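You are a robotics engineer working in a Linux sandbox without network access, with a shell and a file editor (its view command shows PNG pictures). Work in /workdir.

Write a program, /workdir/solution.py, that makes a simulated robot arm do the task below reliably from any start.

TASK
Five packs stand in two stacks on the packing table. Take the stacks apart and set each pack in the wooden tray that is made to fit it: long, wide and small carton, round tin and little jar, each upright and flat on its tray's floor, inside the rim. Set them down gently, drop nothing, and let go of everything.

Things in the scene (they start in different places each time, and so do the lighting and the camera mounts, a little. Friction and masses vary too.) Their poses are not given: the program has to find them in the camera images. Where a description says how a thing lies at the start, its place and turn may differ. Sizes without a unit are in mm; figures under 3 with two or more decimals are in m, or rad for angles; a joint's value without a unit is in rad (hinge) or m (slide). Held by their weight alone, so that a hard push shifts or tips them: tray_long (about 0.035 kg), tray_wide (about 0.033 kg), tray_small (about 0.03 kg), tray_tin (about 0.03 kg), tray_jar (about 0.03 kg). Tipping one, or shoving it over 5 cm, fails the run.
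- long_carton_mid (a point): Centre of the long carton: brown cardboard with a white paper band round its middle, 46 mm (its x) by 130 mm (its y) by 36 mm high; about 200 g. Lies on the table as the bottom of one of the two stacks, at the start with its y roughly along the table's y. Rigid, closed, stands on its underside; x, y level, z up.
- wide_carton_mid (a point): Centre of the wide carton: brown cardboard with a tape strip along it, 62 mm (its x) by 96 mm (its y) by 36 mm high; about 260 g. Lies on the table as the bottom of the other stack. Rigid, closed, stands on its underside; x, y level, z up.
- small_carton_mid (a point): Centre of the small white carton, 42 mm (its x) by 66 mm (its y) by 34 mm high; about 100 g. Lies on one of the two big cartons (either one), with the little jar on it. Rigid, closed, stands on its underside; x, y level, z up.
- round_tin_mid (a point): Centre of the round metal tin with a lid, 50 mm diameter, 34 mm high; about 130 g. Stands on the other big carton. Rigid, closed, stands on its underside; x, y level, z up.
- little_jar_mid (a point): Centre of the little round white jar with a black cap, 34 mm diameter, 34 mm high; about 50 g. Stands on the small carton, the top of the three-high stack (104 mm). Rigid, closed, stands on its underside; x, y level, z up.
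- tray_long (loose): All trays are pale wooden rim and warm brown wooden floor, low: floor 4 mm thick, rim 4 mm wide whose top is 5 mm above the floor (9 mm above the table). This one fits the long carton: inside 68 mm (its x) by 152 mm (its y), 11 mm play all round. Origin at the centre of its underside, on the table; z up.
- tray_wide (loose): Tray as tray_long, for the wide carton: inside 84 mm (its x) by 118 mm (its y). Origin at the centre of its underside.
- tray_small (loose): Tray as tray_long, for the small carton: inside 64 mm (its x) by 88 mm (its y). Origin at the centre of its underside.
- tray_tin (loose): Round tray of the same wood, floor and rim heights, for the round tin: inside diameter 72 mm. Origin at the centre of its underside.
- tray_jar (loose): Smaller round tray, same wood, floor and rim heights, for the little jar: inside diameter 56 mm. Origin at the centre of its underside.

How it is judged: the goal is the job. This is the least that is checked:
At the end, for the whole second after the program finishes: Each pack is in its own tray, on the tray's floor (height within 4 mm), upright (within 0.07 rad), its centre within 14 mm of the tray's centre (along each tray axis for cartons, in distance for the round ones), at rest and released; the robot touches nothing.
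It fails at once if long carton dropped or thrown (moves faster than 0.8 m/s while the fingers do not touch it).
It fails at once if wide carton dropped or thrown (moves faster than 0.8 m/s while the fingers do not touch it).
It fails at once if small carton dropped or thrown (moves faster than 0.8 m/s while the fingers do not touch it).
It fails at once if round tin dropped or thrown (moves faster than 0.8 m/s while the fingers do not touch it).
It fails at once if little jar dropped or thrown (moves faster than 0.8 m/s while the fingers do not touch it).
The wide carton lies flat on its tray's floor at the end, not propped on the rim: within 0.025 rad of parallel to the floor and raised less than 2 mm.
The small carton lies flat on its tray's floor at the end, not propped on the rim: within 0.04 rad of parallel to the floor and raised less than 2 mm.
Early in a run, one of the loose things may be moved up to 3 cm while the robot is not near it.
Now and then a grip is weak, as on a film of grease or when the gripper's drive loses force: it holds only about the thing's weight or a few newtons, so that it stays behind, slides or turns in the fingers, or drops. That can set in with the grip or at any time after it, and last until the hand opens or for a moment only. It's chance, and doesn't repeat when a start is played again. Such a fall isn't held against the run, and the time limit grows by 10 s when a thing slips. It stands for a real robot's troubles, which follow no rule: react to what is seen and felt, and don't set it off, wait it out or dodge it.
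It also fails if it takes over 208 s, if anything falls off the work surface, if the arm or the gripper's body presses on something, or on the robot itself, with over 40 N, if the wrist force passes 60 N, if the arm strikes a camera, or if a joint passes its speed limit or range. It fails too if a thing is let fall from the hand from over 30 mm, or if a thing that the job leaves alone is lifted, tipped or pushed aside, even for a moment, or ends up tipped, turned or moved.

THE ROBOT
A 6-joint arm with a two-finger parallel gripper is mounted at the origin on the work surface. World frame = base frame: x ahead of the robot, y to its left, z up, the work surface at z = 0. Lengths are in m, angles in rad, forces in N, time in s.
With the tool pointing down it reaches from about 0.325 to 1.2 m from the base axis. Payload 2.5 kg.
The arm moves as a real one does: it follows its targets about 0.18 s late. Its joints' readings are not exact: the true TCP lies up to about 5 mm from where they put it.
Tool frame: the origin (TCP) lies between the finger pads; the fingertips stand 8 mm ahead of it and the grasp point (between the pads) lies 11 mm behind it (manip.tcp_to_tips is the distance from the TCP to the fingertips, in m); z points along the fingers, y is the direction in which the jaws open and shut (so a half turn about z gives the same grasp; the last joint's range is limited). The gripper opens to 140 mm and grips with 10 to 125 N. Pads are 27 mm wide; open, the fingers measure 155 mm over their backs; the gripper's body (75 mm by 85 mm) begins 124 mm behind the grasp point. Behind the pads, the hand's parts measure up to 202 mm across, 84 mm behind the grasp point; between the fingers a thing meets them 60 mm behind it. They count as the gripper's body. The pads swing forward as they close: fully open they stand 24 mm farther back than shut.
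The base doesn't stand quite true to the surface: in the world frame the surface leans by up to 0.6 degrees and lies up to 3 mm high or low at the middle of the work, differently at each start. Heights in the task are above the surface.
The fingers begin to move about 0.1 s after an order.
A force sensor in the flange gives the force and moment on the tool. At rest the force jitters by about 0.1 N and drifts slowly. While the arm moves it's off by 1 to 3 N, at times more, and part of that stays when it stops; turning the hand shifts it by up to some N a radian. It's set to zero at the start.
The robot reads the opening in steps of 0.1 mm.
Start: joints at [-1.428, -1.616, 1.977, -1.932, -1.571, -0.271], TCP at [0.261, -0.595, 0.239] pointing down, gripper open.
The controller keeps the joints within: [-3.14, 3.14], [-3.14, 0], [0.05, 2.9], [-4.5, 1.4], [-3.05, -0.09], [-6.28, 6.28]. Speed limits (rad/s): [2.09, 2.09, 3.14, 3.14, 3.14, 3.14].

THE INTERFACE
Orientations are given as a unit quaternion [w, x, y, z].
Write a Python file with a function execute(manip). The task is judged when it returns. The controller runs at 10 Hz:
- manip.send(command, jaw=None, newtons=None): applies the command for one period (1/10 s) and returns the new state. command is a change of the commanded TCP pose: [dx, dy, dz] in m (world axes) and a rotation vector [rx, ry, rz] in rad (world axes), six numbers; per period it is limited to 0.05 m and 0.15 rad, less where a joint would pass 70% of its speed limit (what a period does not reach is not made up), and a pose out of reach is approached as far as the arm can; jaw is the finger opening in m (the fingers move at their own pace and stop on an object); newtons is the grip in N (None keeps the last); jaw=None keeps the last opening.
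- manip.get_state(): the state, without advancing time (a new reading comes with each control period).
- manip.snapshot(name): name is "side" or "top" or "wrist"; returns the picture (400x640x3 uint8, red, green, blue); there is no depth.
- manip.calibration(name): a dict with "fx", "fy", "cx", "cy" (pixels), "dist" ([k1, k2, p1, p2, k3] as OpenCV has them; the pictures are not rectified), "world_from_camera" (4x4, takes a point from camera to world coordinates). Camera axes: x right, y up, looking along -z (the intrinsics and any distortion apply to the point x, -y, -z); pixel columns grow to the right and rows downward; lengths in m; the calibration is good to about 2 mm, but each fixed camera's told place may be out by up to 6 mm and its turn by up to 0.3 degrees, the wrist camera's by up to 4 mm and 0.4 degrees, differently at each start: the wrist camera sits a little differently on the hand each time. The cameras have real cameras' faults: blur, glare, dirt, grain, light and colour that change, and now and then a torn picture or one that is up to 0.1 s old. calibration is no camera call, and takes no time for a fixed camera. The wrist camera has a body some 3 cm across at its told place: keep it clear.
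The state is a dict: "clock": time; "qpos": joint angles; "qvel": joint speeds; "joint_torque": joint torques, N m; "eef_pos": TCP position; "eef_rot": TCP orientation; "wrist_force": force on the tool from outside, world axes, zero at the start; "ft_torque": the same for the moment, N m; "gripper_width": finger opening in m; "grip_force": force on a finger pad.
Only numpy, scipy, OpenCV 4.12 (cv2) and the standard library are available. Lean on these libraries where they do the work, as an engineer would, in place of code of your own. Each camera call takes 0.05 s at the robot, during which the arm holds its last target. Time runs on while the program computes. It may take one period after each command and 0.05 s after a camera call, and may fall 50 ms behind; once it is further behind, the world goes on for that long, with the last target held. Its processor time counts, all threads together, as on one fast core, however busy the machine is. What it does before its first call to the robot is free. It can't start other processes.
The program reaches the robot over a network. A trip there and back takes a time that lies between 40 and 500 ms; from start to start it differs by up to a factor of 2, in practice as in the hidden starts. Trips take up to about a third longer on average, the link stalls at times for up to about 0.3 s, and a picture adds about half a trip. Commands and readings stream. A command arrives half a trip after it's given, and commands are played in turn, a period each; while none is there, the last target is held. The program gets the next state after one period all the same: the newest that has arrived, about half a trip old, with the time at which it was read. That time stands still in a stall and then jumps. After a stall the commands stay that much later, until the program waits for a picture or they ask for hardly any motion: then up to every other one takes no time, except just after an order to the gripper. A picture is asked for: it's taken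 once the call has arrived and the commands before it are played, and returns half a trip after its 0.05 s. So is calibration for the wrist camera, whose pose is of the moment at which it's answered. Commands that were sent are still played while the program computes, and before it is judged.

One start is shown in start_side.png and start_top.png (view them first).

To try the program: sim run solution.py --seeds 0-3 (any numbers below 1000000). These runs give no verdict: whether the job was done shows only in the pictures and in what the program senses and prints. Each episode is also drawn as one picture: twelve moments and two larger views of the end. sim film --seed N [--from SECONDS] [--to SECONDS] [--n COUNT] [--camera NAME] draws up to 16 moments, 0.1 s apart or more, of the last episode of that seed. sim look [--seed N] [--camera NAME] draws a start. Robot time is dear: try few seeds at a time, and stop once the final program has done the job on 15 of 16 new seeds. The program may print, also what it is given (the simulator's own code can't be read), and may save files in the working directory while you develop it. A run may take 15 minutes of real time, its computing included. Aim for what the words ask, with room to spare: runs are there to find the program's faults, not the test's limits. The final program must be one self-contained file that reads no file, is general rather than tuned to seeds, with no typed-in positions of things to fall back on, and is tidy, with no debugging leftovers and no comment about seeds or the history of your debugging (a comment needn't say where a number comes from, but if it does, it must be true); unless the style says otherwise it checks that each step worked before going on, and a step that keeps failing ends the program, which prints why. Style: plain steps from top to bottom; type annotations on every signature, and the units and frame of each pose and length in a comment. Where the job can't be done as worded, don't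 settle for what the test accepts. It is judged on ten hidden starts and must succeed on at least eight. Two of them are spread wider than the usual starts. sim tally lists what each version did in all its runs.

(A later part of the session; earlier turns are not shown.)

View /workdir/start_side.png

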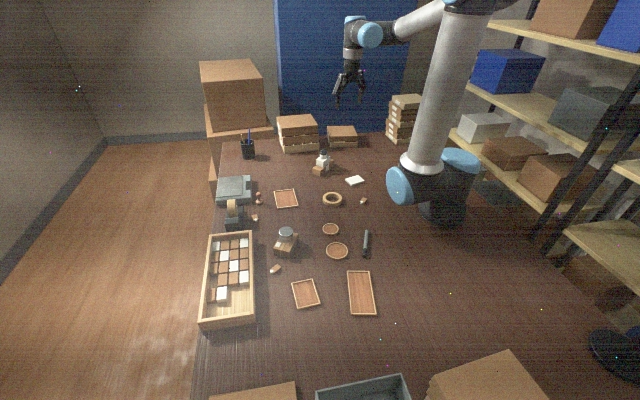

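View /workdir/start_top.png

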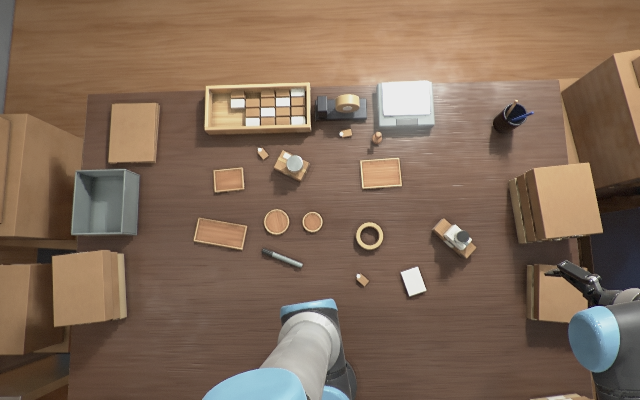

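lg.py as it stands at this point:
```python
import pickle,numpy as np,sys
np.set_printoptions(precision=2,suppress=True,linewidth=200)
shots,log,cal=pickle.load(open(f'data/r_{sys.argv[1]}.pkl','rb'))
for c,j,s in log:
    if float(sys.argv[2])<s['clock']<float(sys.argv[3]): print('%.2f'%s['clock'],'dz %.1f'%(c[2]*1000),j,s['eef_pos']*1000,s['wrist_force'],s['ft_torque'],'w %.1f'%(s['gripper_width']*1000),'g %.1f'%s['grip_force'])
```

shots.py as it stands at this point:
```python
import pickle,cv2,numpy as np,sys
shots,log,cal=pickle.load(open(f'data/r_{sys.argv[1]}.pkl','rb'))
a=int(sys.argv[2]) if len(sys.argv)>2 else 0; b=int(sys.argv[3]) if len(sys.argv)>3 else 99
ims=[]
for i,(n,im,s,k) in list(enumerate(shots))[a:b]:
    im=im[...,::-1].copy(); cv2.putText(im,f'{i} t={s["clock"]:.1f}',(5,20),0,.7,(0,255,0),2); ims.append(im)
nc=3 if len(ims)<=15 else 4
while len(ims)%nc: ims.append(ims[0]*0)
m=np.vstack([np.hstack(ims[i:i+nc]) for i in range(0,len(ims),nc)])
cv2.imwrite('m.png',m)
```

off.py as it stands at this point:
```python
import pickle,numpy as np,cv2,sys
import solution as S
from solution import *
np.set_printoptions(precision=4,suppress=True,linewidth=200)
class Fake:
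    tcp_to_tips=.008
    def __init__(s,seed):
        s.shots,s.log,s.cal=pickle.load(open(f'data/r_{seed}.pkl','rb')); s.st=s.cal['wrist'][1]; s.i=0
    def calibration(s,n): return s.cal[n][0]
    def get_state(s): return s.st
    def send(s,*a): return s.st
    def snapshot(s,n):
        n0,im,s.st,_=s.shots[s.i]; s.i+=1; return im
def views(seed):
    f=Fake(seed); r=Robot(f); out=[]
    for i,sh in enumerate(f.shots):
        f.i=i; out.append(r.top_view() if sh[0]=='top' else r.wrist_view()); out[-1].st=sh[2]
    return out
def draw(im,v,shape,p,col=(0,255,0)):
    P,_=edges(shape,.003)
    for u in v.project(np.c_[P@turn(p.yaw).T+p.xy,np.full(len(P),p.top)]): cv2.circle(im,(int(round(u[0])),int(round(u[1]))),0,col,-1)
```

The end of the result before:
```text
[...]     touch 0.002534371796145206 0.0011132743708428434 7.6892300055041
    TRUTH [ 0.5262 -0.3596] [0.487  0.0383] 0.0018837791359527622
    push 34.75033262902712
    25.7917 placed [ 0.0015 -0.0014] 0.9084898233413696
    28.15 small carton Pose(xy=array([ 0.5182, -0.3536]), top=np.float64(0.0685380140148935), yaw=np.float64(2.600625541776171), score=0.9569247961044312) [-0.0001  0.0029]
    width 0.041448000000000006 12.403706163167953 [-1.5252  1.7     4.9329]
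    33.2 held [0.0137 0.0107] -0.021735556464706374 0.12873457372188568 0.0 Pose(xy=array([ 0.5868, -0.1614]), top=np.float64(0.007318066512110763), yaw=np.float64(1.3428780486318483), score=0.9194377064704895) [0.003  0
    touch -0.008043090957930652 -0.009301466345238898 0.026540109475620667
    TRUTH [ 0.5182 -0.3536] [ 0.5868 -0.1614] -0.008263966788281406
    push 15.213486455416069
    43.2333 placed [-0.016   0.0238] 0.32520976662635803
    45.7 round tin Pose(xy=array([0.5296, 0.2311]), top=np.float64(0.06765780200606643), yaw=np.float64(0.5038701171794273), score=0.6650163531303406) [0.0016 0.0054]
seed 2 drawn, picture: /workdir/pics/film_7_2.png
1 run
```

```bash
cd /workdir; python3 lg.py 1 18.5 22.5; echo;  python3 lg.py 1 33.5 35.5; echo; python3 lg.py 2 29.5 33.5; python3 shots.py 2 4; sim film --seed 2 --from 29.5 --to 33.5 --n 12 --camera wrist
```

View /workdir/m.png

```text
18.53 dz -0.4 None [390.78 207.71  28.73] [1.37 4.03 0.06] [ 0.04 -0.04  0.07] w 32.9 g 14.1
18.63 dz -0.4 None [390.77 207.71  28.32] [ 1.65  4.15 -0.36] [ 0.04 -0.03  0.08] w 32.9 g 14.1
18.73 dz -0.4 None [390.77 207.71  27.94] [ 1.69  3.56 -0.4 ] [ 0.04 -0.03  0.07] w 32.9 g 14.1
18.84 dz -0.4 None [390.77 207.71  27.53] [ 1.55  4.04 -0.38] [ 0.04 -0.04  0.07] w 32.9 g 14.1
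18.94 dz -0.4 None [390.77 207.71  27.15] [ 1.66  3.55 -0.32] [ 0.04 -0.03  0.07] w 32.9 g 14.1
19.02 dz -0.4 None [390.77 207.71  26.82] [ 1.49  3.62 -0.15] [ 0.04 -0.04  0.07] w 32.9 g 14.1
19.14 dz -0.3 None [390.77 207.71  26.36] [ 1.75  3.42 -0.32] [ 0.04 -0.02  0.07] w 32.9 g 14.1
19.23 dz -0.5 None [390.77 207.71  26.  ] [ 1.87  3.46 -0.49] [ 0.04 -0.04  0.07] w 32.9 g 14.1
19.34 dz -0.4 None [390.77 207.71  25.6 ] [1.4  3.65 0.72] [-0.    0.06  0.07] w 32.9 g 14.2
19.44 dz -0.4 None [391.12 207.74  25.47] [0.12 3.45 8.76] [-0.    0.6   0.07] w 32.9 g 14.8
19.54 dz -0.1 None [391.5  207.79  25.38] [-1.57  2.81 15.66] [-0.03  1.13  0.07] w 32.9 g 15.3
19.64 dz -0.3 None [391.86 207.82  25.29] [-3.24  2.81 22.41] [-0.09  1.66  0.07] w 32.9 g 15.8
19.74 dz -0.4 None [392.13 207.85  25.24] [-3.65  2.82 24.11] [-0.24  1.72  0.06] w 32.9 g 15.9
19.84 dz -0.5 None [392.32 207.84  25.14] [-5.43  2.32 30.04] [-0.36  2.4   0.04] w 32.9 g 16.4
19.94 dz -0.5 None [392.46 207.85  24.93] [-5.95  2.49 31.58] [-0.4   2.57  0.04] w 32.9 g 16.4
20.04 dz -0.5 None [392.57 207.85  24.6 ] [-4.66  3.12 30.38] [-0.16  2.02  0.04] w 32.9 g 16.5
20.12 dz -0.4 None [392.64 207.85  24.31] [-4.67  2.46 31.82] [-0.41  2.01  0.02] w 32.9 g 16.8
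20.21 dz -0.3 None [392.72 207.86  23.94] [-4.16  2.39 31.92] [-0.57  1.88  0.02] w 32.9 g 16.9
20.34 dz -0.1 None [392.84 207.86  23.41] [-3.52  3.54 31.77] [-0.15  1.71  0.03] w 32.9 g 17.1
20.43 dz 0.0 None [392.89 207.86  23.12] [-3.84  2.51 34.18] [-0.46  1.78  0.03] w 32.9 g 17.4
20.54 dz 0.0 None [392.95 207.86  22.9 ] [-2.73  2.93 32.24] [-0.3   1.44  0.03] w 32.9 g 17.3
20.63 dz 0.0 None [392.98 207.86  22.81] [-2.96  1.4  31.55] [-0.72  1.62  0.01] w 32.9 g 17.3
20.74 dz 0.0 None [392.98 207.87  22.76] [-3.41  2.45 33.49] [-0.41  1.72  0.03] w 32.9 g 17.4
20.84 dz 0.0 None [392.99 207.87  22.76] [-3.8   2.32 34.12] [-0.42  1.82  0.02] w 32.9 g 17.5
20.93 dz 0.0 None [392.99 207.87  22.76] [-3.77  2.25 34.15] [-0.43  1.85  0.02] w 32.9 g 17.5
21.02 dz 0.0 0.05 [392.99 207.87  22.76] [-3.88  2.21 34.18] [-0.42  1.86  0.02] w 32.9 g 17.5
21.13 dz 0.0 None [392.99 207.87  22.76] [-3.88  2.38 34.39] [-0.43  1.86  0.02] w 32.9 g 17.5
21.23 dz 0.0 None [391.51 207.77  21.68] [ 0.88  3.62 -0.91] [0.02 0.06 0.07] w 46.9 g 0.0
21.34 dz 0.0 None [390.85 207.72  21.14] [ 1.41  4.34 -0.06] [ 0.04 -0.03  0.07] w 50.0 g 0.0
21.44 dz 3.9 None [390.83 207.72  21.11] [1.4  4.29 0.16] [ 0.04 -0.03  0.07] w 50.0 g 0.0
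21.54 dz 9.8 None [390.75 207.71  21.24] [ 1.61  4.29 -0.21] [ 0.04 -0.03  0.08] w 50.0 g 0.0
21.64 dz 12.7 None [390.69 207.69  23.09] [ 1.78  4.26 -0.49] [ 0.04 -0.03  0.08] w 50.0 g 0.0
21.74 dz 12.7 None [390.67 207.68  28.64] [ 1.32  3.82 -0.59] [ 0.04 -0.03  0.08] w 50.0 g 0.0
21.84 dz 9.8 None [390.82 207.7   37.96] [1.7  4.24 0.09] [ 0.05 -0.03  0.08] w 50.0 g 0.0
21.93 dz 3.9 None [391.   207.72  48.33] [ 1.7   4.25 -0.57] [ 0.04 -0.02  0.06] w 50.0 g 0.0
22.02 dz 3.7 None [391.13 207.74  58.5 ] [1.63 4.07 0.1 ] [ 0.04 -0.03  0.07] w 50.0 g 0.0
22.14 dz 9.4 None [391.02 207.75  68.06] [ 2.2   4.63 -0.31] [ 0.04 -0.07  0.07] w 50.0 g 0.0
22.23 dz 12.9 None [389.4  207.72  73.2 ] [ 3.    4.09 -0.38] [ 0.04 -0.13  0.07] w 50.0 g 0.0
22.34 dz 14.0 None [383.66 207.7   80.54] [ 2.01  4.07 -0.24] [ 0.04 -0.13  0.08] w 50.0 g 0.0
22.44 dz 12.9 None [374.56 207.72  90.44] [ 2.98  3.8  -0.  ] [ 0.04 -0.09  0.07] w 50.0 g 0.0

33.51 dz -0.3 None [555.48 191.12  27.64] [-2.35 -0.56 -0.54] [ 0.01 -0.   -0.03] w 41.4 g 12.0
33.61 dz -0.5 None [555.47 191.12  27.22] [-2.64 -0.58 -0.46] [ 0.01 -0.   -0.03] w 41.4 g 12.0
33.71 dz -0.4 None [555.47 191.12  26.86] [-2.17 -0.28 -0.74] [ 0.01 -0.01 -0.04] w 41.4 g 12.0
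33.81 dz -0.4 None [555.48 191.12  26.46] [-2.04 -0.56 -0.85] [ 0.01 -0.01 -0.03] w 41.4 g 12.0
33.88 dz -0.4 None [555.48 191.12  26.18] [-2.35 -0.66 -0.53] [ 0.01 -0.   -0.03] w 41.4 g 12.0
34.01 dz -0.3 None [555.47 191.12  25.64] [-2.01 -0.89 -0.98] [ 0.01 -0.01 -0.02] w 41.4 g 12.0
34.10 dz -0.5 None [555.59 191.12  25.38] [-3.28 -0.64  4.26] [ 0.01  0.33 -0.03] w 41.4 g 12.4
34.21 dz 0.0 None [555.93 191.15  25.3 ] [-4.52 -0.89 10.33] [-0.01  0.77 -0.02] w 41.4 g 12.9
34.30 dz 0.0 None [556.25 191.16  25.24] [-5.92 -1.09 16.51] [-0.01  1.31 -0.02] w 41.4 g 13.4
34.41 dz 0.0 None [556.51 191.18  25.21] [-6.76 -0.94 19.63] [-0.01  1.61 -0.03] w 41.4 g 13.6
34.50 dz 0.0 None [556.6  191.19  25.2 ] [-6.41 -1.16 20.52] [-0.02  1.7  -0.03] w 41.4 g 13.7
34.60 dz 0.0 None [556.63 191.19  25.19] [-6.66 -1.05 20.94] [-0.01  1.73 -0.03] w 41.4 g 13.7
34.70 dz 0.0 None [556.66 191.19  25.2 ] [-6.73 -1.11 21.17] [-0.01  1.75 -0.04] w 41.4 g 13.8
34.81 dz 0.0 0.058 [556.66 191.19  25.2 ] [-6.62 -0.93 21.17] [-0.02  1.78 -0.04] w 41.4 g 13.8
34.90 dz 0.0 None [556.65 191.19  25.19] [-6.83 -1.09 21.2 ] [-0.03  1.79 -0.04] w 41.4 g 13.8
35.00 dz 0.0 None [555.83 191.14  24.45] [-2.27 -1.24  0.68] [-0.01  0.03 -0.03] w 56.6 g 0.0
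35.10 dz 5.2 None [555.58 191.13  24.18] [-2.11 -0.63  0.8 ] [ 0.   -0.01 -0.02] w 57.9 g 0.0
35.20 dz 12.4 None [555.52 191.12  24.26] [-2.09 -0.74  0.19] [ 0.   -0.01 -0.03] w 57.9 g 0.0
35.31 dz 14.8 None [555.39 191.11  26.73] [-1.65 -0.75 -0.8 ] [ 0.01 -0.   -0.02] w 57.9 g 0.0
35.41 dz 12.4 None [555.37 191.1   33.78] [-1.34  0.3  -0.82] [ 0.01 -0.   -0.04] w 57.9 g 0.0
35.49 dz 5.2 None [555.52 191.11  42.95] [-1.53 -0.95  0.25] [ 0.02 -0.02 -0.02] w 57.9 g 0.0

29.53 dz -2.9 None [ 518.12 -353.66   81.47] [0.72 0.86 0.74] [-0.   -0.02 -0.01] w 66.0 g 0.0
29.65 dz 0.0 None [ 518.21 -353.7    71.89] [0.35 0.11 0.81] [ 0.   -0.02 -0.01] w 66.0 g 0.0
29.73 dz 0.0 None [ 518.17 -353.65   65.23] [0.03 1.04 0.08] [-0.01 -0.   -0.  ] w 66.0 g 0.0
29.85 dz 0.0 0.0 [ 518.09 -353.55   58.61] [-0.19  0.52 -0.59] [ 0.   -0.01 -0.01] w 66.0 g 0.0
29.94 dz 0.0 None [ 518.09 -353.54   56.15] [-0.37  0.1  -0.4 ] [-0.   -0.01 -0.  ] w 66.0 g 0.0
30.05 dz 0.0 None [ 518.13 -353.58   55.05] [0.04 0.31 0.48] [ 0.   -0.01 -0.  ] w 66.0 g 0.0
30.14 dz 0.0 None [ 518.15 -353.6    54.73] [-0.04  0.61  0.08] [-0.   -0.   -0.01] w 47.8 g 0.0
30.25 dz 0.0 None [ 518.25 -353.74   54.76] [-1.26  1.56  4.24] [0.34 0.34 0.  ] w 41.4 g 12.4
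30.35 dz 0.0 None [ 518.26 -353.74   54.75] [-1.53  1.7   4.93] [ 0.45  0.46 -0.  ] w 41.4 g 12.4
30.45 dz 3.9 None [ 518.24 -353.71   54.65] [0.12 0.2  0.3 ] [-0.08 -0.08 -0.01] w 41.8 g 3.6
30.54 dz 9.6 None [ 518.19 -353.67   54.58] [-0.18  0.33  0.02] [-0.09 -0.01 -0.01] w 42.0 g 1.9
30.63 dz 12.5 None [ 518.17 -353.64   54.65] [-0.61  0.24 -0.46] [-0.1   0.02 -0.01] w 42.0 g 1.8
30.63 dz 12.5 None [ 518.17 -353.64   54.65] [-0.61  0.24 -0.46] [-0.1   0.02 -0.01] w 42.0 g 1.8
30.63 dz 9.6 None [ 518.17 -353.64   54.65] [-0.61  0.24 -0.46] [-0.1   0.02 -0.01] w 42.0 g 1.8
30.93 dz 3.9 None [ 518.12 -353.61   69.2 ] [-0.32 -0.42  0.42] [-0.1   0.06  0.  ] w 42.0 g 1.3
31.05 dz -0.0 None [ 518.27 -353.75   77.51] [ 0.55  0.3  -1.13] [-0.07  0.03 -0.  ] w 41.6 g 1.7
31.12 dz -0.0 None [ 518.14 -353.59   82.69] [-0.33  0.18 -1.47] [ 0.01 -0.01 -0.01] w 13.5 g 0.0
31.22 dz -0.0 None [ 518.19 -353.66   90.9 ] [ 0.27  0.19 -0.41] [ 0.01 -0.   -0.  ] w 0.0 g 0.0
31.32 dz -0.0 None [ 518.31 -353.76   99.48] [ 0.77 -0.28  0.46] [-0.02 -0.02  0.  ] w 0.0 g 0.0
31.43 dz -0.0 None [ 518.23 -352.53  104.11] [ 0.51 -0.28  0.63] [-0.1  -0.02 -0.  ] w 0.0 g 0.0
31.52 dz -0.0 None [ 517.87 -348.47  105.62] [ 0.27  0.19 -0.3 ] [-0.11 -0.02  0.  ] w 0.0 g 0.0
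31.64 dz -0.0 None [ 517.04 -337.82  106.3 ] [ 0.58 -1.04  0.83] [-0.12 -0.01 -0.01] w 0.0 g 0.0
31.74 dz -0.0 None [ 515.96 -323.72  106.48] [ 1.31 -1.47  0.16] [-0.1  -0.02  0.  ] w 0.0 g 0.0
31.83 dz -0.0 None [ 514.77 -307.36  106.58] [ 1.09 -0.98 -0.71] [-0.07 -0.02 -0.  ] w 0.0 g 0.0
31.95 dz -0.0 None [ 512.94 -282.71  106.63] [-0.47 -0.49 -1.17] [-0.05 -0.02  0.  ] w 0.0 g 0.0
32.03 dz -0.0 None [ 511.45 -263.19  106.64] [-0.58  0.22 -0.17] [-0.03 -0.01  0.  ] w 0.0 g 0.0
32.14 dz -0.0 None [ 509.43 -236.47  106.64] [ 0.19 -0.25  0.12] [-0.   -0.01  0.01] w 0.0 g 0.0
32.24 dz -0.0 None [ 507.45 -211.32  106.62] [-0.46 -0.63  0.35] [ 0.03 -0.01  0.01] w 0.0 g 0.0
32.33 dz -0.0 None [ 505.63 -188.67  106.58] [0.51 1.49 1.39] [ 0.06 -0.02  0.01] w 0.0 g 0.0
32.45 dz -0.0 None [ 503.38 -161.56  106.52] [-0.71  0.54 -0.3 ] [ 0.08 -0.02  0.01] w 0.0 g 0.0
32.48 dz 0.0 None [ 502.93 -156.14  106.5 ] [-0.33 -0.45  0.12] [ 0.08 -0.02  0.01] w 0.0 g 0.0
32.62 dz 0.0 None [ 500.44 -127.48  106.43] [-1.11 -1.05 -0.39] [ 0.12 -0.01  0.01] w 0.0 g 0.0
32.75 dz 0.0 None [ 498.84 -110.32  106.36] [-0.76 -0.4   0.33] [ 0.15 -0.    0.01] w 0.0 g 0.0
32.83 dz 0.0 None [ 498.17 -103.17  106.35] [-1.33  0.3   0.42] [ 0.13 -0.01  0.01] w 0.0 g 0.0
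33.26 dz -0.9 None [497.45 -96.06 106.32] [-0.93 -1.09  0.26] [ 0.03 -0.03  0.02] w 0.0 g 0.0
33.40 dz -2.3 None [497.44 -95.99 106.32] [-1.02 -1.24  0.13] [ 0.01 -0.03  0.01] w 0.0 g 0.0
33.45 dz -3.2 None [497.54 -96.06 106.29] [-1.08 -1.06  0.15] [0.05 0.02 0.03] w 0.0 g 0.0
picture: /workdir/pics/part_0_2.png
```

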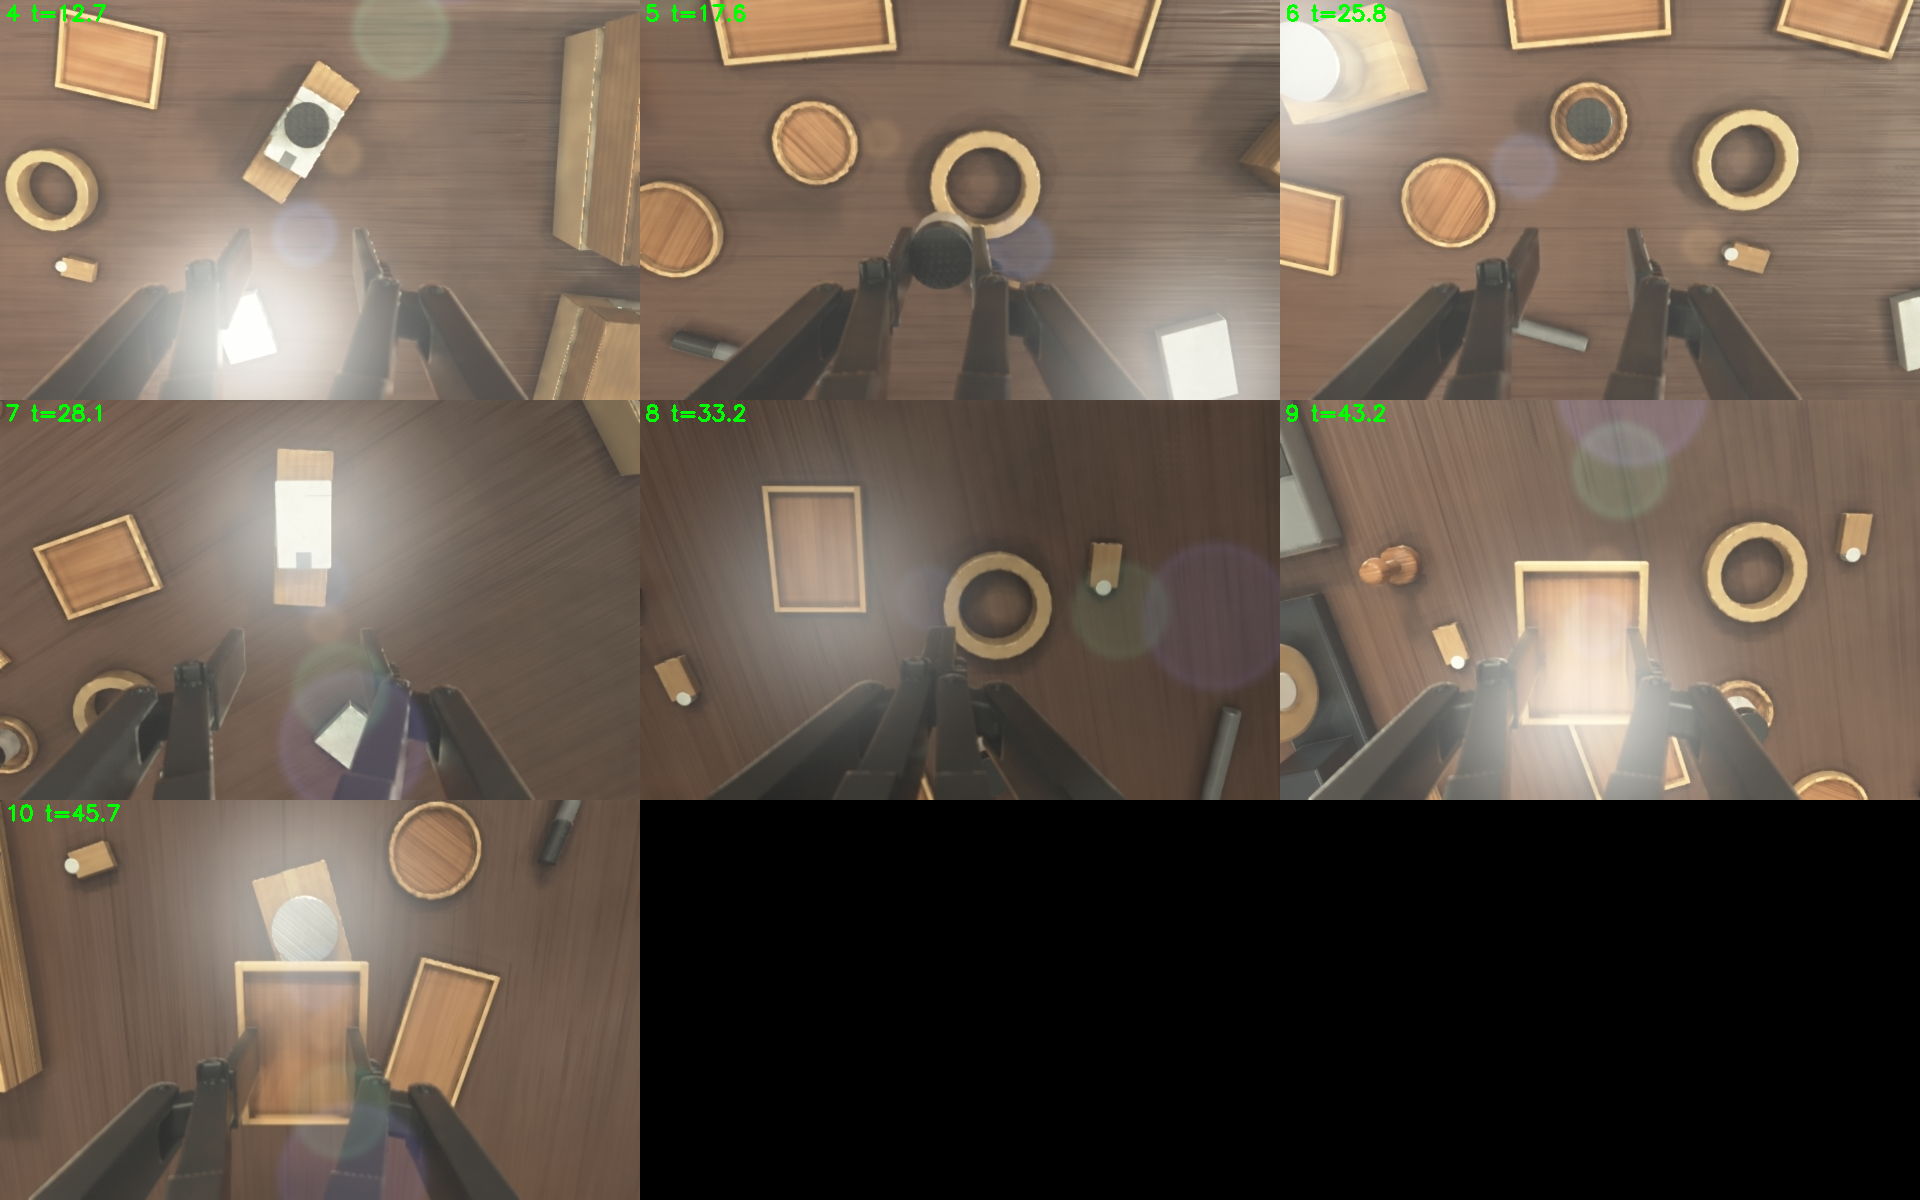

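```bash
cd /workdir; cat > t4.py <<'E'
from off import *
import re,scipy.optimize as so
orig=so.least_squares; last=[None]
def ls(*a,**k):
    r=orig(*a,**k); last[0]=r.x; return r
S.optimize.least_squares=ls
for sd in (0,1,2):
    vs=views(sd)
    for i,v in enumerate(vs[4:]):
        pack=PACKS[i//3]; st=v.st; R=Rotation.from_quat(st['eef_rot'],scalar_first=True).as_matrix()
        if i%3==1: continue
        xy=st['eef_pos'][:2]+.065*R[:2,0]; top=st['eef_pos'][2]-.1 if i%3==0 else st['eef_pos'][2]-.14+.004+pack.height
        t=''
        for dz in (0,-.035,.035):
            p=locate(v,pack,Pose(xy,top+dz,0),.045,ALL_YAWS); t+=' | %.2f scale %.3f'%(p.score,last[0][4])
        print(sd,pack.name.ljust(13),'pick ' if i%3==0 else 'place',t, ' others:',[round(locate(v,o,Pose(xy,top,0),.045,ALL_YAWS).score,2) for o in PACKS if o is not pack])
E
python3 t4.py
```

```text
0 little jar    pick   | 0.97 scale 1.032 | 0.84 scale 1.134 | 0.84 scale 0.916  others: [0.77, 0.4, 0.4, 0.43]
0 little jar    place  | 0.64 scale 1.049 | 0.58 scale 1.159 | 0.91 scale 1.091  others: [0.29, 0.55, 0.38, 0.32]
0 small carton  pick   | 0.85 scale 1.042 | 0.64 scale 0.971 | 0.77 scale 0.928  others: [0.35, 0.55, 0.49, 0.61]
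0 small carton  place  | 0.98 scale 1.032 | 0.64 scale 0.947 | 0.87 scale 0.918  others: [0.31, 0.6, 0.52, 0.54]
0 round tin     pick   | 0.77 scale 1.071 | 0.55 scale 0.994 | 0.78 scale 0.964  others: [0.48, 0.77, 0.74, 0.43]
0 round tin     place  | 0.98 scale 1.029 | 0.57 scale 1.124 | 0.93 scale 0.954  others: [0.46, 0.43, 0.36, 0.4]
0 long carton   pick   | 0.92 scale 1.039 | 0.53 scale 1.001 | 0.83 scale 0.965  others: [0.39, 0.62, 0.54, 0.47]
0 long carton   place  | 0.93 scale 1.007 | 0.51 scale 1.118 | 0.84 scale 1.006  others: [0.32, 0.66, 0.52, 0.74]
0 wide carton   pick   | 0.86 scale 1.039 | 0.49 scale 1.003 | 0.54 scale 0.924  others: [0.37, 0.67, 0.39, 0.43]
0 wide carton   place  | 0.96 scale 1.002 | 0.67 scale 0.976 | 0.84 scale 1.010  others: [0.32, 0.67, 0.39, 0.55]
1 little jar    pick   | 0.95 scale 1.034 | 0.77 scale 1.137 | 0.67 scale 0.939  others: [0.7, 0.5, 0.39, 0.42]
1 little jar    place  | 0.66 scale 1.148 | 0.42 scale 1.097 | 0.75 scale 1.153  others: [0.27, 0.41, 0.36, 0.32]
1 small carton  pick   | 0.98 scale 1.002 | 0.75 scale 1.113 | 0.72 scale 0.917  others: [0.36, 0.57, 0.67, 0.57]
1 small carton  place  | 0.98 scale 1.007 | 0.79 scale 1.028 | 0.82 scale 1.036  others: [0.35, 0.56, 0.5, 0.53]
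1 round tin     pick   | 0.97 scale 1.041 | 0.60 scale 1.180 | 0.80 scale 1.004  others: [0.37, 0.49, 0.44, 0.53]
1 round tin     place  | 0.97 scale 1.036 | 0.55 scale 1.142 | 0.81 scale 1.067  others: [0.34, 0.48, 0.27, 0.3]
1 long carton   pick   | 0.91 scale 1.006 | 0.50 scale 1.118 | 0.55 scale 0.895  others: [0.27, 0.59, 0.55, 0.43]
1 long carton   place  | 0.89 scale 1.007 | 0.54 scale 1.002 | 0.79 scale 1.014  others: [0.28, 0.6, 0.56, 0.8]
1 wide carton   pick   | 0.96 scale 1.016 | 0.62 scale 1.003 | 0.42 scale 0.903  others: [0.26, 0.6, 0.37, 0.43]
1 wide carton   place  | 0.94 scale 1.011 | 0.67 scale 0.986 | 0.89 scale 1.007  others: [0.37, 0.62, 0.41, 0.51]
2 little jar    pick   | 0.99 scale 1.020 | 0.92 scale 1.133 | 0.63 scale 0.942  others: [0.73, 0.46, 0.37, 0.37]
2 little jar    place  | 0.92 scale 1.036 | 0.64 scale 1.148 | 0.67 scale 1.060  others: [0.46, 0.6, 0.39, 0.32]
2 small carton  pick   | 0.96 scale 1.002 | 0.67 scale 1.112 | 0.68 scale 0.891  others: [0.15, 0.5, 0.66, 0.63]
2 small carton  place  | 0.42 scale 0.998 | 0.45 scale 0.985 | 0.45 scale 0.999  others: [0.42, 0.24, 0.39, 0.32]
2 round tin     pick   | 0.66 scale 1.042 | 0.55 scale 1.154 | 0.65 scale 1.072  others: [0.41, 0.49, 0.41, 0.48]
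```

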